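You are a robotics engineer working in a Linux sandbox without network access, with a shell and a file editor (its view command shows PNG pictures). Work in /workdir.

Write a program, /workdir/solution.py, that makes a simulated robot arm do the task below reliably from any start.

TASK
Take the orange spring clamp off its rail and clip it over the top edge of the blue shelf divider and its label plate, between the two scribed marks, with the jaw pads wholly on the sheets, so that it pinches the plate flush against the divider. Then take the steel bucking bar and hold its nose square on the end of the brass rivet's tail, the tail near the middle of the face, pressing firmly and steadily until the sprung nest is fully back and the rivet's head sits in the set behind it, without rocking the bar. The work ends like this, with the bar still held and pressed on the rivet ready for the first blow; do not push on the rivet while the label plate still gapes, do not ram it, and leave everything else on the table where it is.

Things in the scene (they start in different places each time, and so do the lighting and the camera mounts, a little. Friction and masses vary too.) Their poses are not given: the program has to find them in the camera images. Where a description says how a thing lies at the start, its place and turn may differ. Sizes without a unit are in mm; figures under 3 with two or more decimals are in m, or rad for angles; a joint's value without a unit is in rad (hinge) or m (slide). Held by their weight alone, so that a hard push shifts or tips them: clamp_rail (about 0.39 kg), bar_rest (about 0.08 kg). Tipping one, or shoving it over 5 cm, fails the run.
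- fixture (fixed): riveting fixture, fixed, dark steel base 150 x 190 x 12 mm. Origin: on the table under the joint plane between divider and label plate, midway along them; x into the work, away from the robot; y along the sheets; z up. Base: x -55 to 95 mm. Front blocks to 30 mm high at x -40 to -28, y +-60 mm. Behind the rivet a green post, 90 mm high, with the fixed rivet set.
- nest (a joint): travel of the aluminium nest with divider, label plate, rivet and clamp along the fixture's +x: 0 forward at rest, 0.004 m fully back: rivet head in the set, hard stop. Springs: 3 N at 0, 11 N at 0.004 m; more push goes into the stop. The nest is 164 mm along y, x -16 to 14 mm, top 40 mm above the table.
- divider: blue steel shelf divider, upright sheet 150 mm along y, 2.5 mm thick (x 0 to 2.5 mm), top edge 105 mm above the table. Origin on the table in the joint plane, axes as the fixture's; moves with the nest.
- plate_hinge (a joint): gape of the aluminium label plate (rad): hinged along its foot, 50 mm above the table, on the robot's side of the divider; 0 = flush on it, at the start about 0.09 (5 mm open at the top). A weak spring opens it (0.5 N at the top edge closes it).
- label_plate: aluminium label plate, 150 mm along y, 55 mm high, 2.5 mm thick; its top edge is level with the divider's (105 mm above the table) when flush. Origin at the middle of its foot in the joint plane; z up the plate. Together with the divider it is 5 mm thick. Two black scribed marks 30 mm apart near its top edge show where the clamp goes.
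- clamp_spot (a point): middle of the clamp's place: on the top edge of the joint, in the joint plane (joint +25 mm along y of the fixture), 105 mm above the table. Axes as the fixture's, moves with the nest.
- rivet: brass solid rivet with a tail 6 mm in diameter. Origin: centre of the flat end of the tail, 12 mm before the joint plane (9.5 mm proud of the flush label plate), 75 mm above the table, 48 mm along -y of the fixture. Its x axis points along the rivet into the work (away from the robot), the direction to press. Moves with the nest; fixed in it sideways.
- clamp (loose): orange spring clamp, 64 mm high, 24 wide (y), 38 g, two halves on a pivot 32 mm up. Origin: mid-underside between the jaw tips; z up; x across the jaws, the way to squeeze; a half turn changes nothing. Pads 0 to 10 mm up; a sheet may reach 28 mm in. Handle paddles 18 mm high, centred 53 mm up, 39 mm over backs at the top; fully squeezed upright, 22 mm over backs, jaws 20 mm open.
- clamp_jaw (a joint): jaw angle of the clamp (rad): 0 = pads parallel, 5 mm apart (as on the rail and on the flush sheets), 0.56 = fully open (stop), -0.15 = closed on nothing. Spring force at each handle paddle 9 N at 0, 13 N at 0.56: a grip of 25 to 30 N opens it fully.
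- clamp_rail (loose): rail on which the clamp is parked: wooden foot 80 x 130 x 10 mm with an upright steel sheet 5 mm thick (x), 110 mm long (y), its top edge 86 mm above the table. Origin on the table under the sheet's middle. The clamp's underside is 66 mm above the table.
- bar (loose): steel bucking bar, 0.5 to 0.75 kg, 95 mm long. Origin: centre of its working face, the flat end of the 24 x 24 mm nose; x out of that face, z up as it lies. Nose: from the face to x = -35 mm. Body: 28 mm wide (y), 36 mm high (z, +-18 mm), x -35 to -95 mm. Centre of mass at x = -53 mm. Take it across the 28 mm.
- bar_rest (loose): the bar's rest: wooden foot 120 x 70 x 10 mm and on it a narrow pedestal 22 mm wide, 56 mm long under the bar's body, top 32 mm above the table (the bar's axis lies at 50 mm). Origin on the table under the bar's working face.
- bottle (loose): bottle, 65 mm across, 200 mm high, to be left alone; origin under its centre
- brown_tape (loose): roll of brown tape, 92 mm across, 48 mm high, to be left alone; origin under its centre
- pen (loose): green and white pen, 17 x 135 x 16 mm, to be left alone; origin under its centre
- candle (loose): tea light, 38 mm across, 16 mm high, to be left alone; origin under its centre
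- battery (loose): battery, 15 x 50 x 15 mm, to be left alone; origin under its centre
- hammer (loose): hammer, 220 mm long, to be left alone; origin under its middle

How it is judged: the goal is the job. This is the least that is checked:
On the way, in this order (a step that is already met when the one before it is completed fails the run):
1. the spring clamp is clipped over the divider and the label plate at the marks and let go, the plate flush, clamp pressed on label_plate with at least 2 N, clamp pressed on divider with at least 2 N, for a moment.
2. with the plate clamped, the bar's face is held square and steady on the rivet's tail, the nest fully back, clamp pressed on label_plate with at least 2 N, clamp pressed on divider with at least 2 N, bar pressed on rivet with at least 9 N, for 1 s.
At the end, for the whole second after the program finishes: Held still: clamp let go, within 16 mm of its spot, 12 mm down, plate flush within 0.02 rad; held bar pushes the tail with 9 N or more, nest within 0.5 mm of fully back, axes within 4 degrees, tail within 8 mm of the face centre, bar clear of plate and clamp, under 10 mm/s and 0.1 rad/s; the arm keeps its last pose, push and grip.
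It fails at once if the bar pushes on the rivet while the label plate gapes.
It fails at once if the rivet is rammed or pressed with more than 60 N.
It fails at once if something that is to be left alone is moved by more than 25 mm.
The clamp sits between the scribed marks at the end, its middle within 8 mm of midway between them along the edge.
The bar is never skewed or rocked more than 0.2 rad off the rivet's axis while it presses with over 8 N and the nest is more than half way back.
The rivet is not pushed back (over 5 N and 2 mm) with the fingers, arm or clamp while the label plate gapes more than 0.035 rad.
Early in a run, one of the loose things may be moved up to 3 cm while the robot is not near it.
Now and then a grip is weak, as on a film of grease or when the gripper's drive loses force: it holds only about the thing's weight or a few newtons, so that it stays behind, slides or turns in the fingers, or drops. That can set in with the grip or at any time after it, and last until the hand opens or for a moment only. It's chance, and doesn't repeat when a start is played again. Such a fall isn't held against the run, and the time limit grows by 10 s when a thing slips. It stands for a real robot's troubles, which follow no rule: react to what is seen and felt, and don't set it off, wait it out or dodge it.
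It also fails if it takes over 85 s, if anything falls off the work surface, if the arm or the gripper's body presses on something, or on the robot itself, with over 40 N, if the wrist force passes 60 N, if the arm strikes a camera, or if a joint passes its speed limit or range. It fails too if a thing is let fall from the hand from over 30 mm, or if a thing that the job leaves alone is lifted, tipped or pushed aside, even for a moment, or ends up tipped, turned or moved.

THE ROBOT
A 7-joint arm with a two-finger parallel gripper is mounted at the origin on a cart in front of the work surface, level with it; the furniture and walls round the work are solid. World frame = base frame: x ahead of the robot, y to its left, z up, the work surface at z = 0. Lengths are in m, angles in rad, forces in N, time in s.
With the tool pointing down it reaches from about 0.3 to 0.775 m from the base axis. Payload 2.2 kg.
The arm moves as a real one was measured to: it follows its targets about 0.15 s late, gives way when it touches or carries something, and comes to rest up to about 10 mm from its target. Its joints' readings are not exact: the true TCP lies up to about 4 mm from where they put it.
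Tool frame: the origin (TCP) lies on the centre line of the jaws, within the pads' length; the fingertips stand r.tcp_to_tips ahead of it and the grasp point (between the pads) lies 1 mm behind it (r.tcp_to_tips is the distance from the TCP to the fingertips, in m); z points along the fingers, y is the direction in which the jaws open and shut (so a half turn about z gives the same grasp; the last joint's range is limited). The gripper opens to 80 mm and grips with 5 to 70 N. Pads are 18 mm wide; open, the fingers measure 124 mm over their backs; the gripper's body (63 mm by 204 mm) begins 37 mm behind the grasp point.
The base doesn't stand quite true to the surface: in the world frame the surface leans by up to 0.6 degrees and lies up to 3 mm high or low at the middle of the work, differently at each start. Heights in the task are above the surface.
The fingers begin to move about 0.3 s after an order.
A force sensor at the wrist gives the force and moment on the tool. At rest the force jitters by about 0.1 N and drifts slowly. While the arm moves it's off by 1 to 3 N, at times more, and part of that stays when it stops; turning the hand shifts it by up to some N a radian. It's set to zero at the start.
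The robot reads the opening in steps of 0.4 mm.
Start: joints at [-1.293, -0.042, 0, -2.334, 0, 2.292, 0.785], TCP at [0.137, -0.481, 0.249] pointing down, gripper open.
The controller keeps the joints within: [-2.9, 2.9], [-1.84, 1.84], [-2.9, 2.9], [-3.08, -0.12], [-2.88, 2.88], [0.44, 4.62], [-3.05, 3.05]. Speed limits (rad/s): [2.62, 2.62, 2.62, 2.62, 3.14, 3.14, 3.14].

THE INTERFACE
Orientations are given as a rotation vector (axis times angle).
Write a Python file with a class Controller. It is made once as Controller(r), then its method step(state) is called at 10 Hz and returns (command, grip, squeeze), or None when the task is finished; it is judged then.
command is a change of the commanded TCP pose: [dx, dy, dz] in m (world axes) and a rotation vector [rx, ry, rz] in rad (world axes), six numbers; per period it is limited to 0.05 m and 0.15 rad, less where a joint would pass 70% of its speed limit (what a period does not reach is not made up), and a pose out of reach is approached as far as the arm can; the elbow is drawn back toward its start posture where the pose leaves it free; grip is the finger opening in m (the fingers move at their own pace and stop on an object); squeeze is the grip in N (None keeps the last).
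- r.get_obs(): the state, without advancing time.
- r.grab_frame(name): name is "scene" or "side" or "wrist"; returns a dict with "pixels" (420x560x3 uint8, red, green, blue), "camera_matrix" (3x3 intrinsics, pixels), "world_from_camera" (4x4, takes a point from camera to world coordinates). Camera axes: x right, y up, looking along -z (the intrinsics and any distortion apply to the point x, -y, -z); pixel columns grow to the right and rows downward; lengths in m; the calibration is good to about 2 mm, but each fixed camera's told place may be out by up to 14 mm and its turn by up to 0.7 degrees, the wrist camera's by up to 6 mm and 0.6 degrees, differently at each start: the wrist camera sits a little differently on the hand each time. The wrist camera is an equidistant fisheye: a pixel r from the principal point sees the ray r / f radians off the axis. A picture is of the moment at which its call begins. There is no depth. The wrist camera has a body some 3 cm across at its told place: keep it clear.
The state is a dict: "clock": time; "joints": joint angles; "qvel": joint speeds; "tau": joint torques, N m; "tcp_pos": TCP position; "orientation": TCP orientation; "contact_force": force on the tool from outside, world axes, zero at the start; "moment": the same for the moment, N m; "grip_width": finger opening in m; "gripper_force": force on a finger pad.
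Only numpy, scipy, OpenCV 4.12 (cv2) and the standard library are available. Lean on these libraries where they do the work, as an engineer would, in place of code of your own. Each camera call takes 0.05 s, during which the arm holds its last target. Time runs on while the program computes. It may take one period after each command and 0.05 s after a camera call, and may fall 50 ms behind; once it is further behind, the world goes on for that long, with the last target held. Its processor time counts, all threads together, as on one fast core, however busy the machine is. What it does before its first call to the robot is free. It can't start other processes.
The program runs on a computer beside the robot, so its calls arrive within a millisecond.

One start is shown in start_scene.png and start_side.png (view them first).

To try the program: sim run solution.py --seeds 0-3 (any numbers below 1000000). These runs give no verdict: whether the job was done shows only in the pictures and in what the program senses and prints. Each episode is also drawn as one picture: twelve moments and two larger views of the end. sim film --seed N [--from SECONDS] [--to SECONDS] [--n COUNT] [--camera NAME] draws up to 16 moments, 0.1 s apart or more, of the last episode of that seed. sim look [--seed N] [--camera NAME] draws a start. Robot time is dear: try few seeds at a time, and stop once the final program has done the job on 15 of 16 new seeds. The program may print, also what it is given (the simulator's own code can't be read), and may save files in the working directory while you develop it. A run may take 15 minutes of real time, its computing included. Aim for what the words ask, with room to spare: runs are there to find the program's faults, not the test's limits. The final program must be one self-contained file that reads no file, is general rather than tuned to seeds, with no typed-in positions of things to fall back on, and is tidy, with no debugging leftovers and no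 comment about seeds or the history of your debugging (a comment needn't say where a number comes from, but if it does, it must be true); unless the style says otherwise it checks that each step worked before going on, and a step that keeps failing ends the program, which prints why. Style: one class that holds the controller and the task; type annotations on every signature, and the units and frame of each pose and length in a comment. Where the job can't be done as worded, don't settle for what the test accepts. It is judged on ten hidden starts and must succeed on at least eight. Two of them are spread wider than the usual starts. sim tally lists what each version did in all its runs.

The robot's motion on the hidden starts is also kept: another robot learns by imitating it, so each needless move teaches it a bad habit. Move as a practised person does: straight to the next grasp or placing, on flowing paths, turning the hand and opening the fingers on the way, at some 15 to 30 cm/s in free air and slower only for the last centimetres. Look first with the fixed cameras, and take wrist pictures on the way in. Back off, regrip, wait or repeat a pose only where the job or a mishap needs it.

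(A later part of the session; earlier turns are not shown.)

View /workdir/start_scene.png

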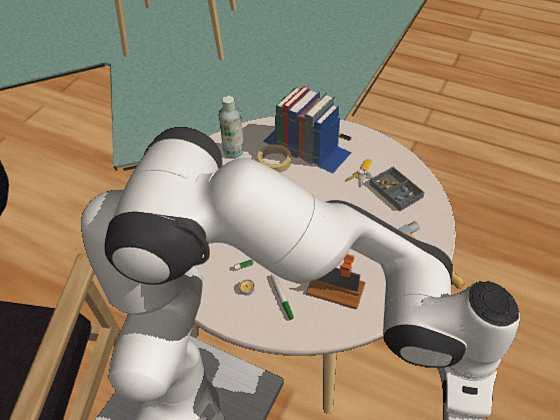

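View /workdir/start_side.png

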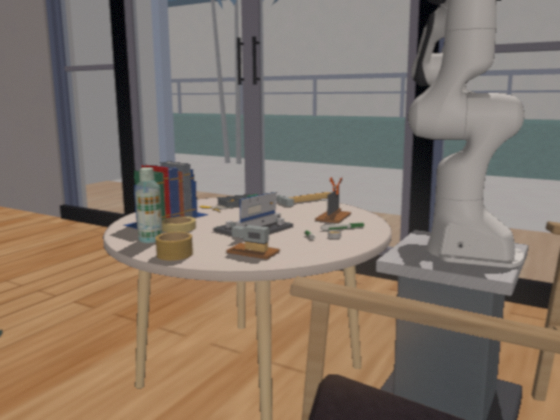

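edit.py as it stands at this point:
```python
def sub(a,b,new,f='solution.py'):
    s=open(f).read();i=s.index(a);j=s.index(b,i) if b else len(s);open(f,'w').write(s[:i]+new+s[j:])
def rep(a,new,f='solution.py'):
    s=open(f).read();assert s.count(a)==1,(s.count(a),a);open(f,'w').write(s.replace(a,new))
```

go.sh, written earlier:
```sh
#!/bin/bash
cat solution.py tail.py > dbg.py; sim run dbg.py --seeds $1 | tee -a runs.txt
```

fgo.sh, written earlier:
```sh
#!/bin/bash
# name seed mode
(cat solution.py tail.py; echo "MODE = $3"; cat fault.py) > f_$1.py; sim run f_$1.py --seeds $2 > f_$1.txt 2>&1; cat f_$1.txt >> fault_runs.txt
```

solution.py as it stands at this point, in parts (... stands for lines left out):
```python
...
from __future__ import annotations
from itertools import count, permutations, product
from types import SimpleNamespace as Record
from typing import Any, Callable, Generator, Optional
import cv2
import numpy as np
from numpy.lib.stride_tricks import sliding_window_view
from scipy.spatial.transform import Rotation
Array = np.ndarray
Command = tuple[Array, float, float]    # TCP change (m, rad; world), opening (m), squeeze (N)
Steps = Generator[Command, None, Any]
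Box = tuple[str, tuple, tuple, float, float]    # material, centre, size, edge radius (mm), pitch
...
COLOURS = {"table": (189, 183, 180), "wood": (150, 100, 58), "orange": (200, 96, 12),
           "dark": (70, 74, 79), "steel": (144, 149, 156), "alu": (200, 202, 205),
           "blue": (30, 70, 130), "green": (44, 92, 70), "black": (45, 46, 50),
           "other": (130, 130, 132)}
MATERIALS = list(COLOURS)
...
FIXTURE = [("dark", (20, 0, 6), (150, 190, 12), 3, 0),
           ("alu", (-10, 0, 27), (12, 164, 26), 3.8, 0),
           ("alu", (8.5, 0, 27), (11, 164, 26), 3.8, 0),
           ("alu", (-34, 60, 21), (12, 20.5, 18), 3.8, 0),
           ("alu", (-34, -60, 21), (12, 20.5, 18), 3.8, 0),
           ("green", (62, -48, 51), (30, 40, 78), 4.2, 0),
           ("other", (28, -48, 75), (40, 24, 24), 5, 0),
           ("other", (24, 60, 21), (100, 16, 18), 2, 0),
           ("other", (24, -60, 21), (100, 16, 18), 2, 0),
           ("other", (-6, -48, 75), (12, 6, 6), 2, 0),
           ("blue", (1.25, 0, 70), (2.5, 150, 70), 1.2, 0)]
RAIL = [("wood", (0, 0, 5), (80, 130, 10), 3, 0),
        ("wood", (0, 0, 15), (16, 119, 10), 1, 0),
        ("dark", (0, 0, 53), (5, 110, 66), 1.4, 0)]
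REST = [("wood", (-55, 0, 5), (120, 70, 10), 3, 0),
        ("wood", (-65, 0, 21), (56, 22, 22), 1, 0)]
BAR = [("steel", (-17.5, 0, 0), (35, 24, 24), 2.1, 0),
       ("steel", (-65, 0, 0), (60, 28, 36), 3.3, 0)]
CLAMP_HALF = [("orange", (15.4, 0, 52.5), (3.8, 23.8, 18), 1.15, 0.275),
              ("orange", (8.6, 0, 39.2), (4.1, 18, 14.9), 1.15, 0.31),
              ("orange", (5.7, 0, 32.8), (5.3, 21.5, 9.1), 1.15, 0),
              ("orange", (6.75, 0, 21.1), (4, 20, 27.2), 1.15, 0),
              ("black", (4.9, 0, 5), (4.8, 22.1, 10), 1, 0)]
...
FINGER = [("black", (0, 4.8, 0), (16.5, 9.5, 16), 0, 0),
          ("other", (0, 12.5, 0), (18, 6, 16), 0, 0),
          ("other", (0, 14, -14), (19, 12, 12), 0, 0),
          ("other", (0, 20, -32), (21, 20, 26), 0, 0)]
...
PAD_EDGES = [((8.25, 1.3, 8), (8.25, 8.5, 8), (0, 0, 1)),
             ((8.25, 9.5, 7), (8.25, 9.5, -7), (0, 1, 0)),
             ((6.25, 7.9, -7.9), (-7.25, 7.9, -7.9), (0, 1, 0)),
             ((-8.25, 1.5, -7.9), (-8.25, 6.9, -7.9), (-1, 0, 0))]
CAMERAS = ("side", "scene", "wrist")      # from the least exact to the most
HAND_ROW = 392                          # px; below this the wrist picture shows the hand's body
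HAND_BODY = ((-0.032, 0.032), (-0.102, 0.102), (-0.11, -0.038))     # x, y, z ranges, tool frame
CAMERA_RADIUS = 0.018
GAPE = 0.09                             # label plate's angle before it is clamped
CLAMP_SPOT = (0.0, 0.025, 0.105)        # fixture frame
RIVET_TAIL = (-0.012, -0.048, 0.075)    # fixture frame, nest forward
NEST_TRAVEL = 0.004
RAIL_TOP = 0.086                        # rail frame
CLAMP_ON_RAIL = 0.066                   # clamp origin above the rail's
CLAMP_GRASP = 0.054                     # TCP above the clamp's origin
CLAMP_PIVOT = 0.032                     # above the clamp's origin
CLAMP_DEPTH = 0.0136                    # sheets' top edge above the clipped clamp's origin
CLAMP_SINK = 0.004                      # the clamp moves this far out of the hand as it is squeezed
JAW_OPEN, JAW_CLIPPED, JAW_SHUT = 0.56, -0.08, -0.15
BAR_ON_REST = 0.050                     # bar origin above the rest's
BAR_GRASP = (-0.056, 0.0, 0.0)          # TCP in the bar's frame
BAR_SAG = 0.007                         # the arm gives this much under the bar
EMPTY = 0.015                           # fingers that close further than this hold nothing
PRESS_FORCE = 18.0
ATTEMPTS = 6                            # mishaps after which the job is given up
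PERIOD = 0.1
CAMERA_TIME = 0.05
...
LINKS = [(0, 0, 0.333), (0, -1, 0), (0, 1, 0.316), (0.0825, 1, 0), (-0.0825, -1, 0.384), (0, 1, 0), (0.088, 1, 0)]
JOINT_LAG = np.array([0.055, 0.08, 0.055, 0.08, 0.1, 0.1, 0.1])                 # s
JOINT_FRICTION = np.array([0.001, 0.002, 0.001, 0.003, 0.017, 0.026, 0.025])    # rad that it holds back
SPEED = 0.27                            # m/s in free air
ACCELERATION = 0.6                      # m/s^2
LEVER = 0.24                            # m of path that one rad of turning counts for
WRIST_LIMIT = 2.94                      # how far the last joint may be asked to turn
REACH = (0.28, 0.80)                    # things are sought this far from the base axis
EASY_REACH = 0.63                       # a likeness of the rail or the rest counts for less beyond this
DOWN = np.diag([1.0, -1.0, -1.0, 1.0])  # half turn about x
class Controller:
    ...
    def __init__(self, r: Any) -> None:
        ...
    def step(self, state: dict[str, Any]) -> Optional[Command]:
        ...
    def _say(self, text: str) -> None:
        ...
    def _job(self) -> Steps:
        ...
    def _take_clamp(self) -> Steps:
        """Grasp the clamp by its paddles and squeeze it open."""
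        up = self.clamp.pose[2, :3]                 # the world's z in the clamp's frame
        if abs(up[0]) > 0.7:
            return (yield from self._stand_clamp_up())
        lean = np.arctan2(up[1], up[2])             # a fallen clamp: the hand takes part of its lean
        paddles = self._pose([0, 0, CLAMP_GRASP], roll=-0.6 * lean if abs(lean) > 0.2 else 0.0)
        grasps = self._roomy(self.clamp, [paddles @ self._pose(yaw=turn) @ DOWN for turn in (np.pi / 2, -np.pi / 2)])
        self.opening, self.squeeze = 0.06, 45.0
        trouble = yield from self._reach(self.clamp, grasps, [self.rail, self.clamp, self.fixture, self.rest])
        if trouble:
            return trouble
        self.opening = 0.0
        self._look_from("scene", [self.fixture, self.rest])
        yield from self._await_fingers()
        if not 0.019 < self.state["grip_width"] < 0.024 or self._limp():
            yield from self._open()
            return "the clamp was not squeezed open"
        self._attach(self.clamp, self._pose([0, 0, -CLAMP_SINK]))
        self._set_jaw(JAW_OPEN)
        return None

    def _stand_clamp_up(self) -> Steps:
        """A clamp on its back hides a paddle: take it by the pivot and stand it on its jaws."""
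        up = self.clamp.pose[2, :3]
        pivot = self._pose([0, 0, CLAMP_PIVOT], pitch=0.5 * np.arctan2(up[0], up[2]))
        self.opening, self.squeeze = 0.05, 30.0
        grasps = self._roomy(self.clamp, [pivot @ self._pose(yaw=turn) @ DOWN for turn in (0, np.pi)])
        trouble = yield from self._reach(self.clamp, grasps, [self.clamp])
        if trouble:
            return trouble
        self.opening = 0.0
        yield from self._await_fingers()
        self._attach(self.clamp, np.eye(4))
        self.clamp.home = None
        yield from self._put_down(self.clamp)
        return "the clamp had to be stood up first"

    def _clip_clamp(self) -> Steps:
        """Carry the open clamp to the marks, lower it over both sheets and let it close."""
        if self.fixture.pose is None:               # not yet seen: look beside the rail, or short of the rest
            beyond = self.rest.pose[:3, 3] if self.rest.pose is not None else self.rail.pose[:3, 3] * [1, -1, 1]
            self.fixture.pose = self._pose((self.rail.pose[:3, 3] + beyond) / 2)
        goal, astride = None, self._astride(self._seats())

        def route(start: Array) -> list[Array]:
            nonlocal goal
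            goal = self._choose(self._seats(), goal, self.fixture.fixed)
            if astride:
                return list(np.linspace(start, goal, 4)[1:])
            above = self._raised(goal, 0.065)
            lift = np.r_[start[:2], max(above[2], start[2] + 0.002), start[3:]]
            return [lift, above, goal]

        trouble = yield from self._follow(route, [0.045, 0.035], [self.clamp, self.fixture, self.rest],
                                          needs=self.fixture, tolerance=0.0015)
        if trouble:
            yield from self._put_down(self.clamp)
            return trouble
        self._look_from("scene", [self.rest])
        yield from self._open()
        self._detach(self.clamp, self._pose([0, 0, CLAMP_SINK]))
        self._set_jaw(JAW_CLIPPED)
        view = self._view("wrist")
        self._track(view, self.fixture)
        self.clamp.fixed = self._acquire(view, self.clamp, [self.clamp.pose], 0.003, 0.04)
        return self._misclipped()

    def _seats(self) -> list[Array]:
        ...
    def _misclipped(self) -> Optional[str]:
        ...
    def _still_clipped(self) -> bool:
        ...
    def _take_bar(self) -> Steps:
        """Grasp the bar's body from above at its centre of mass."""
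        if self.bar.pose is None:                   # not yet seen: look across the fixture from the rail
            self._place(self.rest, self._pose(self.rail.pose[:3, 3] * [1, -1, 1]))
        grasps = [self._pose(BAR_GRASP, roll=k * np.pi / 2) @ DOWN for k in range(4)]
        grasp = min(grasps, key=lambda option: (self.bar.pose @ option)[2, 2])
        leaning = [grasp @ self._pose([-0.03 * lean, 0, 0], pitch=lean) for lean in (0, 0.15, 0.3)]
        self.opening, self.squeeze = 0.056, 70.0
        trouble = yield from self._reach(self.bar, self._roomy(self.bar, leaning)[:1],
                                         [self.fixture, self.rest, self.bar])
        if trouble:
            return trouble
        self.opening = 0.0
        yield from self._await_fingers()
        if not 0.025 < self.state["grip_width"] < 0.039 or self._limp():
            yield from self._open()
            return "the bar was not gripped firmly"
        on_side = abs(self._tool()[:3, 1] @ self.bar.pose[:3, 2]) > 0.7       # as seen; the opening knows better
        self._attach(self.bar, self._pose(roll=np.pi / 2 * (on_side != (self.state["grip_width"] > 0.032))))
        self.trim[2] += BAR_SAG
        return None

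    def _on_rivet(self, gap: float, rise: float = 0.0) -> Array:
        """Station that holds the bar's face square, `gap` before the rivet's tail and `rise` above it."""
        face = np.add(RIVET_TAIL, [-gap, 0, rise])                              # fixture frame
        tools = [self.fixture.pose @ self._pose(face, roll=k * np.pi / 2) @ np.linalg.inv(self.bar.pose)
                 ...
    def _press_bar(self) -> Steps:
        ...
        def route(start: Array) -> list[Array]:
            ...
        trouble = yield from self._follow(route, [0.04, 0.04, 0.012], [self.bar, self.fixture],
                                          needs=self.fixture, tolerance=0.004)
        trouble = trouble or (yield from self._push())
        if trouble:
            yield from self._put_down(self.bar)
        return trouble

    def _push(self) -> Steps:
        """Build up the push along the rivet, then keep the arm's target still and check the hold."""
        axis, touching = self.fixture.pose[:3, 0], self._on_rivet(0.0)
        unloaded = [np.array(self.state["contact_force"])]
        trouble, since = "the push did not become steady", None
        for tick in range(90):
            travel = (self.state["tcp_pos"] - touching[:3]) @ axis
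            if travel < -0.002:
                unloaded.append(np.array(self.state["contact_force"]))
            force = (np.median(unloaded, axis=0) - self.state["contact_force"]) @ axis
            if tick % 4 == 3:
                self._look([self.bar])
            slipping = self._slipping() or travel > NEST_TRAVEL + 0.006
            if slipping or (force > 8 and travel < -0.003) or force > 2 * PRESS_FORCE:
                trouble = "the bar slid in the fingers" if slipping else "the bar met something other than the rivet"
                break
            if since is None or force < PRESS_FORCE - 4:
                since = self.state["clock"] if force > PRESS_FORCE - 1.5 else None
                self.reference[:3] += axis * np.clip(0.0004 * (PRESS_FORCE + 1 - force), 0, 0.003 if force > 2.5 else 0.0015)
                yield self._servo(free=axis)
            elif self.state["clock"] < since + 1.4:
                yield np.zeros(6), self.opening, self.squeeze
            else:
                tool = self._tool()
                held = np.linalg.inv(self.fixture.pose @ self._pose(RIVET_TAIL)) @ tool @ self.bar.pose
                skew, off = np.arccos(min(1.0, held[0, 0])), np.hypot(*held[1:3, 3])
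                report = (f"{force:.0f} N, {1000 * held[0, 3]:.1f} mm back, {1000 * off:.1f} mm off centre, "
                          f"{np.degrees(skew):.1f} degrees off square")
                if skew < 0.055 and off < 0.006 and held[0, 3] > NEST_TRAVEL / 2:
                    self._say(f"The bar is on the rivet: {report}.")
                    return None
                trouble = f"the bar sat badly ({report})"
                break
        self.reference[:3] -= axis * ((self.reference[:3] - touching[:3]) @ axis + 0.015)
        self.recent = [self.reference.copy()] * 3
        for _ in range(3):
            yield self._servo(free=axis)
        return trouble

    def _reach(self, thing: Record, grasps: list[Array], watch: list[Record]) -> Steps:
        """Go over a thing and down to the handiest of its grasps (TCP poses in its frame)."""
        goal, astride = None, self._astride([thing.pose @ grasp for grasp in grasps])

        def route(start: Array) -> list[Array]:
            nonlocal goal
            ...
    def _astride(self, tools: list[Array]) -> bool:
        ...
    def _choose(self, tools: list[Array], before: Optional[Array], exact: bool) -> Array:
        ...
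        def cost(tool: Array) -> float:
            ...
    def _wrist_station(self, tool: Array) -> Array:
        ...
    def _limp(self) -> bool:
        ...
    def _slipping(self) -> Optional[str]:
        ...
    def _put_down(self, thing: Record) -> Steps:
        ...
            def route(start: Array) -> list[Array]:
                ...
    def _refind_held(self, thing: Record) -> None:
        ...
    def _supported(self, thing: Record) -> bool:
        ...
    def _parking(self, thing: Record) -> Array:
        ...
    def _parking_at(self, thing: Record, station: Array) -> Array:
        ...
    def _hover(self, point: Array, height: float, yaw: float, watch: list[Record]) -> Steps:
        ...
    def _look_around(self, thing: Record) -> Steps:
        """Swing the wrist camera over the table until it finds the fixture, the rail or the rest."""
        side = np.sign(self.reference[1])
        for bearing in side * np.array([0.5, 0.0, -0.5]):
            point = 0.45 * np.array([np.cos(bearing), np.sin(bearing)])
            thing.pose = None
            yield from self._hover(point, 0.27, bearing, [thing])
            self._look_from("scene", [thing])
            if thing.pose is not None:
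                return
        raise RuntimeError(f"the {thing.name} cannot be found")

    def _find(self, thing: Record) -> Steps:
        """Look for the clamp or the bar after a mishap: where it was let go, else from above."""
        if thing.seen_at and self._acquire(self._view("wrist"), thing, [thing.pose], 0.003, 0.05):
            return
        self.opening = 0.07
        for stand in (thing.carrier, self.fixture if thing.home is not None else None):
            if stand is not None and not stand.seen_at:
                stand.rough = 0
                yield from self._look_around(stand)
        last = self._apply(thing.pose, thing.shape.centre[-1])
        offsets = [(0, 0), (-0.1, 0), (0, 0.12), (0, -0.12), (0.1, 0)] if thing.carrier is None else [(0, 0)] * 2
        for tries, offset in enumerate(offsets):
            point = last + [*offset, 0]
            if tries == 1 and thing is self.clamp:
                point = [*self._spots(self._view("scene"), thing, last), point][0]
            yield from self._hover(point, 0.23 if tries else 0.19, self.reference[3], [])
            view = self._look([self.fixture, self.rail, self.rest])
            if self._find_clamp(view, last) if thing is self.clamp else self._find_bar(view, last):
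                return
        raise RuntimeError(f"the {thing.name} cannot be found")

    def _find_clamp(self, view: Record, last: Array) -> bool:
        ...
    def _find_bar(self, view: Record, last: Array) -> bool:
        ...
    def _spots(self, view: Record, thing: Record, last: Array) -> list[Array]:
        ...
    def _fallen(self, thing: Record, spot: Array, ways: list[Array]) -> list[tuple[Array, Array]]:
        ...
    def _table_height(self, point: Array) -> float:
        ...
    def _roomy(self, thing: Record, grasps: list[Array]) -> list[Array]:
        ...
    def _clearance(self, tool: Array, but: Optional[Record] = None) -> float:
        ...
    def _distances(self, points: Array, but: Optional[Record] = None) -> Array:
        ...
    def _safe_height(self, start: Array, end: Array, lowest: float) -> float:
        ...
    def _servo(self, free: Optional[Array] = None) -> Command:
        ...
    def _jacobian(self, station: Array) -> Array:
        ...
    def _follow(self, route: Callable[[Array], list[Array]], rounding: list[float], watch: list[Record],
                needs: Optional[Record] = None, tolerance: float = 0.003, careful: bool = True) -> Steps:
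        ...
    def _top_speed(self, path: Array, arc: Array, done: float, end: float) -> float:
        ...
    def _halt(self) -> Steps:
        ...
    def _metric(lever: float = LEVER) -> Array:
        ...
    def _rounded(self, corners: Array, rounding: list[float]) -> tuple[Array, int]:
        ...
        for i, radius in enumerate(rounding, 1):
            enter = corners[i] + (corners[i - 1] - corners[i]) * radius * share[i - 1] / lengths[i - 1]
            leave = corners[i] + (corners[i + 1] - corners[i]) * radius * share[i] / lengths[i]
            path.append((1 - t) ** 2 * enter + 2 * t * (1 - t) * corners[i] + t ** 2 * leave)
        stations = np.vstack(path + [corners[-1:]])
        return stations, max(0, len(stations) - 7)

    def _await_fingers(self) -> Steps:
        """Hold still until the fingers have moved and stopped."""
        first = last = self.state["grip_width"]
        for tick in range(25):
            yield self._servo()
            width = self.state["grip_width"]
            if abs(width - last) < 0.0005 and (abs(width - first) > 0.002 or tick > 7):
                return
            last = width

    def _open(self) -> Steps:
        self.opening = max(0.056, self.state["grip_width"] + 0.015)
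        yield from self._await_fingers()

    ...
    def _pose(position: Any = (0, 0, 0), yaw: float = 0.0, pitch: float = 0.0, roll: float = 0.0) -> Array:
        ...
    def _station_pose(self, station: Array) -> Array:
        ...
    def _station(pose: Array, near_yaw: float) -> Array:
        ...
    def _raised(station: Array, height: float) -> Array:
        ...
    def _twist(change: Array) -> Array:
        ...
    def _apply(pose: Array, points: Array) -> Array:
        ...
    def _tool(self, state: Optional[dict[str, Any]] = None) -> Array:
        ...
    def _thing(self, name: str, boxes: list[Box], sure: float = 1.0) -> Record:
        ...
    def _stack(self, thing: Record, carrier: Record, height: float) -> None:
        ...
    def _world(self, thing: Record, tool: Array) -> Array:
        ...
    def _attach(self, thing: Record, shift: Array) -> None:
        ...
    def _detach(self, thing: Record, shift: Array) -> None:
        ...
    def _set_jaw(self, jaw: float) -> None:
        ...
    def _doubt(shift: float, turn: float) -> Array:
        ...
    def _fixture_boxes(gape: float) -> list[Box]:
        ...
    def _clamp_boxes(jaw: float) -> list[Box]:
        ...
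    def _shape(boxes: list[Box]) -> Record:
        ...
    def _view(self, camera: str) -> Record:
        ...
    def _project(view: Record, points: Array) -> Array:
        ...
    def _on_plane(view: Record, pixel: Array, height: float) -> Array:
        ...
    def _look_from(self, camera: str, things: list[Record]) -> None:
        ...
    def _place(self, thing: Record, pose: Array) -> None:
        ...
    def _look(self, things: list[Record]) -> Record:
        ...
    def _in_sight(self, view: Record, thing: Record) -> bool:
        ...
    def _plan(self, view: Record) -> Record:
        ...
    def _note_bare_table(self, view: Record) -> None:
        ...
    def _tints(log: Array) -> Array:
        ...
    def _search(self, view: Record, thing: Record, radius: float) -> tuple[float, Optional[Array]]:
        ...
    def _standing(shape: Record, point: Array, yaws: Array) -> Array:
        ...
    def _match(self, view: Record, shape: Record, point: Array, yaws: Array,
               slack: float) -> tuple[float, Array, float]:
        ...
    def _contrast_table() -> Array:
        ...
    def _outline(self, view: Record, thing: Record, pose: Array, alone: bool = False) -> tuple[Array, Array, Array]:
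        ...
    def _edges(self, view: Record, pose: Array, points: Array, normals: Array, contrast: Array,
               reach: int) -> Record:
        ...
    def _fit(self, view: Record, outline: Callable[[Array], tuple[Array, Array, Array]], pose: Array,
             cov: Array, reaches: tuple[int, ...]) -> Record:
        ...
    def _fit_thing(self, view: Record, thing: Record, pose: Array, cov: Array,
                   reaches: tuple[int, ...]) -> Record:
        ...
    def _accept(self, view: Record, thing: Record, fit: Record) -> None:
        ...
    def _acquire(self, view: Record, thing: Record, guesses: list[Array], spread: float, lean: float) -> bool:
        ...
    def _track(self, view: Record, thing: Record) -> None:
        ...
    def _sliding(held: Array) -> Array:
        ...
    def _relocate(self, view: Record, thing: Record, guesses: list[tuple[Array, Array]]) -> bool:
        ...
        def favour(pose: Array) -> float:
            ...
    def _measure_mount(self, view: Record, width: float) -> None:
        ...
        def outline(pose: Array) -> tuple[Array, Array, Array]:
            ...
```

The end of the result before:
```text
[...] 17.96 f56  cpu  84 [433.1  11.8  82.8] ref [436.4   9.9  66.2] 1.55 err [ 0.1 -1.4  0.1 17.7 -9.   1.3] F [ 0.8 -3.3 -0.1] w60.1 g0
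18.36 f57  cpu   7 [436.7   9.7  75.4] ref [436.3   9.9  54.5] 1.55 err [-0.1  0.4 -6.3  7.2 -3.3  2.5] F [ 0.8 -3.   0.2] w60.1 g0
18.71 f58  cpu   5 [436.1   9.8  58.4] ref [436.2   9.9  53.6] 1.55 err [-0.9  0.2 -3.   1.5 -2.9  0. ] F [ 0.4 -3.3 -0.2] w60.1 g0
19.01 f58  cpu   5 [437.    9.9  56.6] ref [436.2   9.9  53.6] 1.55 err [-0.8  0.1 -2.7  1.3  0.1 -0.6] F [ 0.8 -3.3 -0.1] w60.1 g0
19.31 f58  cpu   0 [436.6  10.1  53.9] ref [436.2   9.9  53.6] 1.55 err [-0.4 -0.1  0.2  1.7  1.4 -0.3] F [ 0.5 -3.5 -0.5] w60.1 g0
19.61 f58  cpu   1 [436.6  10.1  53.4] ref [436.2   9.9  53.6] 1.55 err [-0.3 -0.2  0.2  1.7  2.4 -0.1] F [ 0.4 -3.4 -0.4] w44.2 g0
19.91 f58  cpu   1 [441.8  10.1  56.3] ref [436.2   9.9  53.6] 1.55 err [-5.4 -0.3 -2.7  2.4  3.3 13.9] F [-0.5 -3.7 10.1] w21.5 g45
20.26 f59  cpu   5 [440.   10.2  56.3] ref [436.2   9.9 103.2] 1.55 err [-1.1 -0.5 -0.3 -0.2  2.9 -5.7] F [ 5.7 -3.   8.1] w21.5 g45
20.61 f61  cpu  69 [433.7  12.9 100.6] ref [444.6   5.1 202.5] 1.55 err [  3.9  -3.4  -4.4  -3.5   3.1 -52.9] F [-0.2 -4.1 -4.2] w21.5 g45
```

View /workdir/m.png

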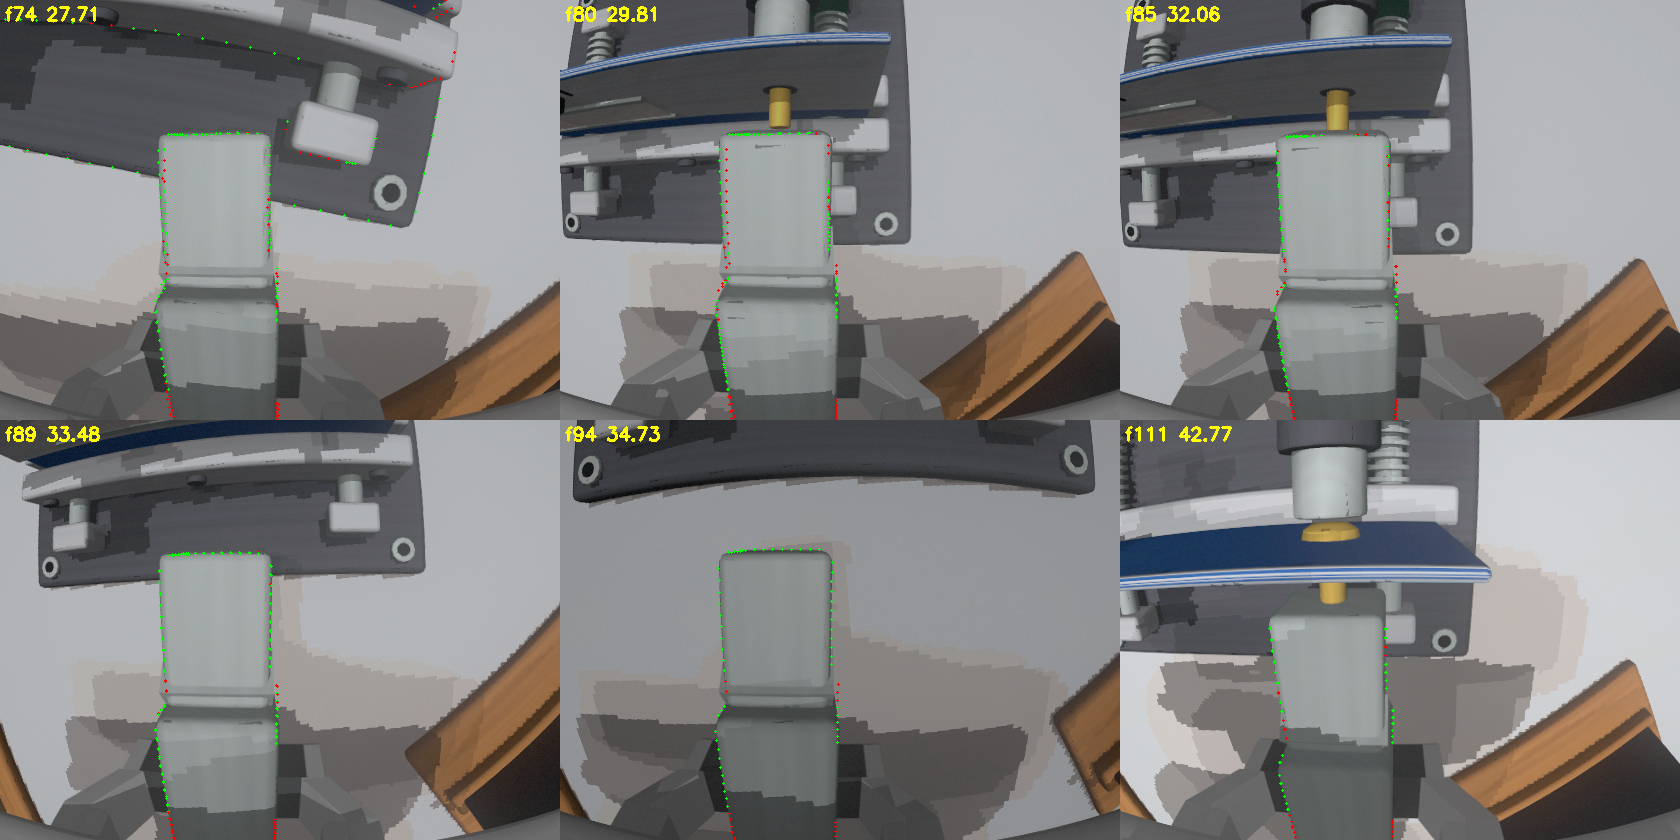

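```bash
cd /workdir && export OMP_NUM_THREADS=1; cat > e7.py <<'EOF'
from edit import *
rep('''        self.trim[2] += BAR_SAG
        return None
''','''        self.trim[2] += BAR_SAG
        if np.abs(self.reference[4:]).max() > 0.06:     # a slanting grip is too hard to measure
            self.bar.home = None
            yield from self._put_down(self.bar)
            return "the bar had to be laid level first"
        return None
''')
sub('    def _push(self)','        self.reference[:3] -= axis','''    def _push(self) -> Steps:
        """Build up the push along the rivet, then keep the arm's target still and check the hold."""
        axis, touching = self.fixture.pose[:3, 0], self._on_rivet(0.0)
        from_rivet = np.linalg.inv(self.fixture.pose @ self._pose(RIVET_TAIL))
        unloaded = [np.array(self.state["contact_force"])]
        since = None                                # when the push became firm
        for tick in count():
            if tick % 4 == 3:
                self._look([self.bar])
            travel = (self.state["tcp_pos"] - touching[:3]) @ axis
            if travel < -0.002:
                unloaded.append(np.array(self.state["contact_force"]))
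            force = (np.median(unloaded, axis=0) - self.state["contact_force"]) @ axis
            face = from_rivet @ self._tool() @ self.bar.pose
            back, off, skew = face[0, 3], np.hypot(*face[1:3, 3]), np.arccos(min(1.0, face[0, 0]))
            report = (f"{force:.0f} N, {1000 * back:.1f} mm back, {1000 * off:.1f} mm off centre, "
                      f"{np.degrees(skew):.1f} degrees off square")
            trouble = self._slipping()
            if travel > NEST_TRAVEL + 0.006:
                trouble = "the bar slid in the fingers"
            elif (force > 8 and travel < -0.003) or force > 2 * PRESS_FORCE:
                trouble = "the bar met something other than the rivet"
            elif skew > 0.1 or tick > 70:
                trouble = f"the bar did not settle ({report})"
            if trouble:
                break
            if since is None or force < PRESS_FORCE - 4:
                since = self.state["clock"] if force > PRESS_FORCE - 1.5 else None
                most = 0.003 if force > 2.5 else 0.0015         # m a period; less until the bar touches
                self.reference[:3] += axis * np.clip(0.0004 * (PRESS_FORCE + 1 - force), 0, most)
                yield self._servo(free=axis)
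            elif self.state["clock"] < since + 1.4:
                yield np.zeros(6), self.opening, self.squeeze
            elif skew < 0.055 and off < 0.006 and back > NEST_TRAVEL / 2:
                self._say(f"The bar is on the rivet: {report}.")
                return None
            else:
                trouble = f"the bar sat badly ({report})"
                break
''')
rep('''        self.opening = max(0.056, self.state["grip_width"] + 0.015)
        yield from self._await_fingers()
''','''        """Open the fingers until they are clear of what they held."""
        self.opening = 0.058
        for _ in range(25):
            if self.state["grip_width"] > self.opening - 0.005:
                return
            yield self._servo()
''')
sub('    def _await_fingers','    def _open','''    def _close(self) -> Steps:
        """Close the fingers until they have stopped."""
        self.opening, last = 0.0, self.state["grip_width"]
        for _ in range(25):
            yield self._servo()
            if self.state["gripper_force"] > 1 and abs(self.state["grip_width"] - last) < 0.0005:
                return
            last = self.state["grip_width"]
            if last < EMPTY:
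                return

''')
rep('''        self.opening = 0.0
        self._look_from("scene", [self.fixture, self.rest])
        yield from self._await_fingers()
''','''        self._look_from("scene", [self.fixture, self.rest])
        yield from self._close()
''')
s=open('solution.py').read().replace('''        self.opening = 0.0
        yield from self._await_fingers()
''','''        yield from self._close()
''');open('solution.py','w').write(s)
sub('        side = np.sign(self.reference[1])','    def _find(self','''        thing.pose, thing.rough = None, 0
        for bearing in np.copysign(0.5, self.reference[1]) * np.array([1, 0, -1]):
            yield from self._hover(np.array([np.cos(bearing), np.sin(bearing)]) * 0.47, 0.27, bearing, [thing])
            if thing.fixed:
                return
        raise RuntimeError(f"the {thing.name} cannot be found")

''')
rep('''        for stand in (thing.carrier, self.fixture if thing.home is not None else None):
            if stand is not None and not stand.seen_at:
                stand.rough = 0
                yield from self._look_around(stand)
''','''        if thing.carrier is not None and not thing.carrier.fixed:
            yield from self._look_around(thing.carrier)
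''')
rep('''                                          needs=self.fixture, tolerance=0.0015)
''','''                                          needs=self.fixture, tolerance=0.0015)
        if trouble and not self.fixture.fixed and not self._slipping():
            yield from self._look_around(self.fixture)
            return (yield from self._clip_clamp())
''')
EOF
python e7.py; grep -n "_await\|def _close" solution.py
cat > lost.py <<'EOF'

_Good = Controller
class Controller(_Good):
    def _look_from(s, camera, things):
        if MODE == 'blind': return
        if s.rail.pose is None:
            super()._look_from(camera, things); s._place(s.rest, s._pose([0.4, 0.38 * np.sign(s.rail.pose[1, 3]), 0])); s.rest.rough = 2
EOF
(cat solution.py tail.py; echo "MODE='blind'"; cat lost.py) > f_c.py; (cat solution.py tail.py; echo "MODE='wrong'"; cat lost.py) > f_d.py
./fgo.sh a 22 "('bar','push','drop')" & ./fgo.sh b 23 "('clamp',16,'drop')" & sim run f_c.py --seeds 24 > f_c.txt & sim run f_d.py --seeds 25 > f_d.txt & wait; cat f_[cd].txt >> fault_runs.txt; cat f_[abcd].txt; sim tally | tail -5
```

```text
757:    def _close(self) -> Steps:
seed 22: ran (48.73 s, 3.57 s of it while the program computed)
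  peaks (forces smoothed over 0.04 s; joint_speed as a share of its limit): {'wrist_N': 20.16, 'joint_speed': 0.41}
  printed:
     11.1 s  The clamp is on, +0.4 mm along the edge and 14.0 mm down from its spot.
    FAULT ('bar', 'push', 'drop') 19.6
     22.2 s  Trying again: the grip on the bar gave way.
     38.9 s  Trying again: the bar had to be laid level first.
     39.4 s  Trying again: the hand bumped into something.
     47.1 s  The bar is on the rivet: 19 N, 4.5 mm back, 1.4 mm off centre, 1.1 degrees off square.
    log d/r22309_2978.pkl
seed 22 drawn, picture: /workdir/pics/film_38_22.png
1 run
seed 23: ran (61.55 s, 2.15 s of it while the program computed)
  peaks (forces smoothed over 0.04 s; joint_speed as a share of its limit): {'wrist_N': 31.95, 'joint_speed': 0.71}
  printed:
    FAULT ('clamp', 16, 'drop') 7.21
     11.6 s  Trying again: the grip on the clamp gave way.
     19.2 s  Trying again: the clamp had to be stood up first.
     29.6 s  Trying again: the clamp had to be stood up first.
     36.1 s  Trying again: the clamp had to be stood up first.
     44.0 s  Trying again: the clamp had to be stood up first.
     60.0 s  Trying again: the clamp had to be stood up first.
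     60.0 s  Giving up: after 6 attempts, the clamp had to be stood up first.
    log d/r22336_2972.pkl
seed 23 drawn, picture: /workdir/pics/film_35_23.png
1 run
seed 24: ran (23.7 s)
  peaks (forces smoothed over 0.04 s; joint_speed as a share of its limit): {'wrist_N': 17.66, 'joint_speed': 0.43}
  printed:
     11.4 s  The clamp is on, -1.9 mm along the edge and 14.2 mm down from its spot.
     22.2 s  The bar is on the rivet: 18 N, 3.6 mm back, 1.2 mm off centre, 1.3 degrees off square.
    log d/r22157_2971.pkl
seed 24 drawn, picture: /workdir/pics/film_36_24.png
1 run
seed 25: ran (31.3 s)
  peaks (forces smoothed over 0.04 s; joint_speed as a share of its limit): {'wrist_N': 18.35, 'joint_speed': 0.4}
  printed:
      9.3 s  The clamp is on, +0.2 mm along the edge and 14.9 mm down from its spot.
     14.8 s  Trying again: the wrist camera does not find the bar.
     29.9 s  The bar is on the rivet: 18 N, 4.7 mm back, 1.4 mm off centre, 1.0 degrees off square.
    log d/r22214_2977.pkl
seed 25 drawn, picture: /workdir/pics/film_37_25.png
1 run
version 21, f_c.py: 1 runs, on seeds 24; peak wrist force 18 N, highest fall 0 mm, largest shift of a thing to be left alone 2 mm
version 22, f_d.py: 1 runs, on seeds 25; peak wrist force 18 N, highest fall 0 mm, largest shift of a thing to be left alone 2 mm
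version 23, f_a.py: 1 runs, on seeds 22; peak wrist force 20 N, highest fall 17 mm, largest shift of a thing to be left alone 3 mm
version 24, f_b.py: 1 runs, on seeds 23; peak wrist force 32 N, highest fall 3 mm, largest shift of a thing to be left alone 3 mm
The program as it stands hasn't run.
```

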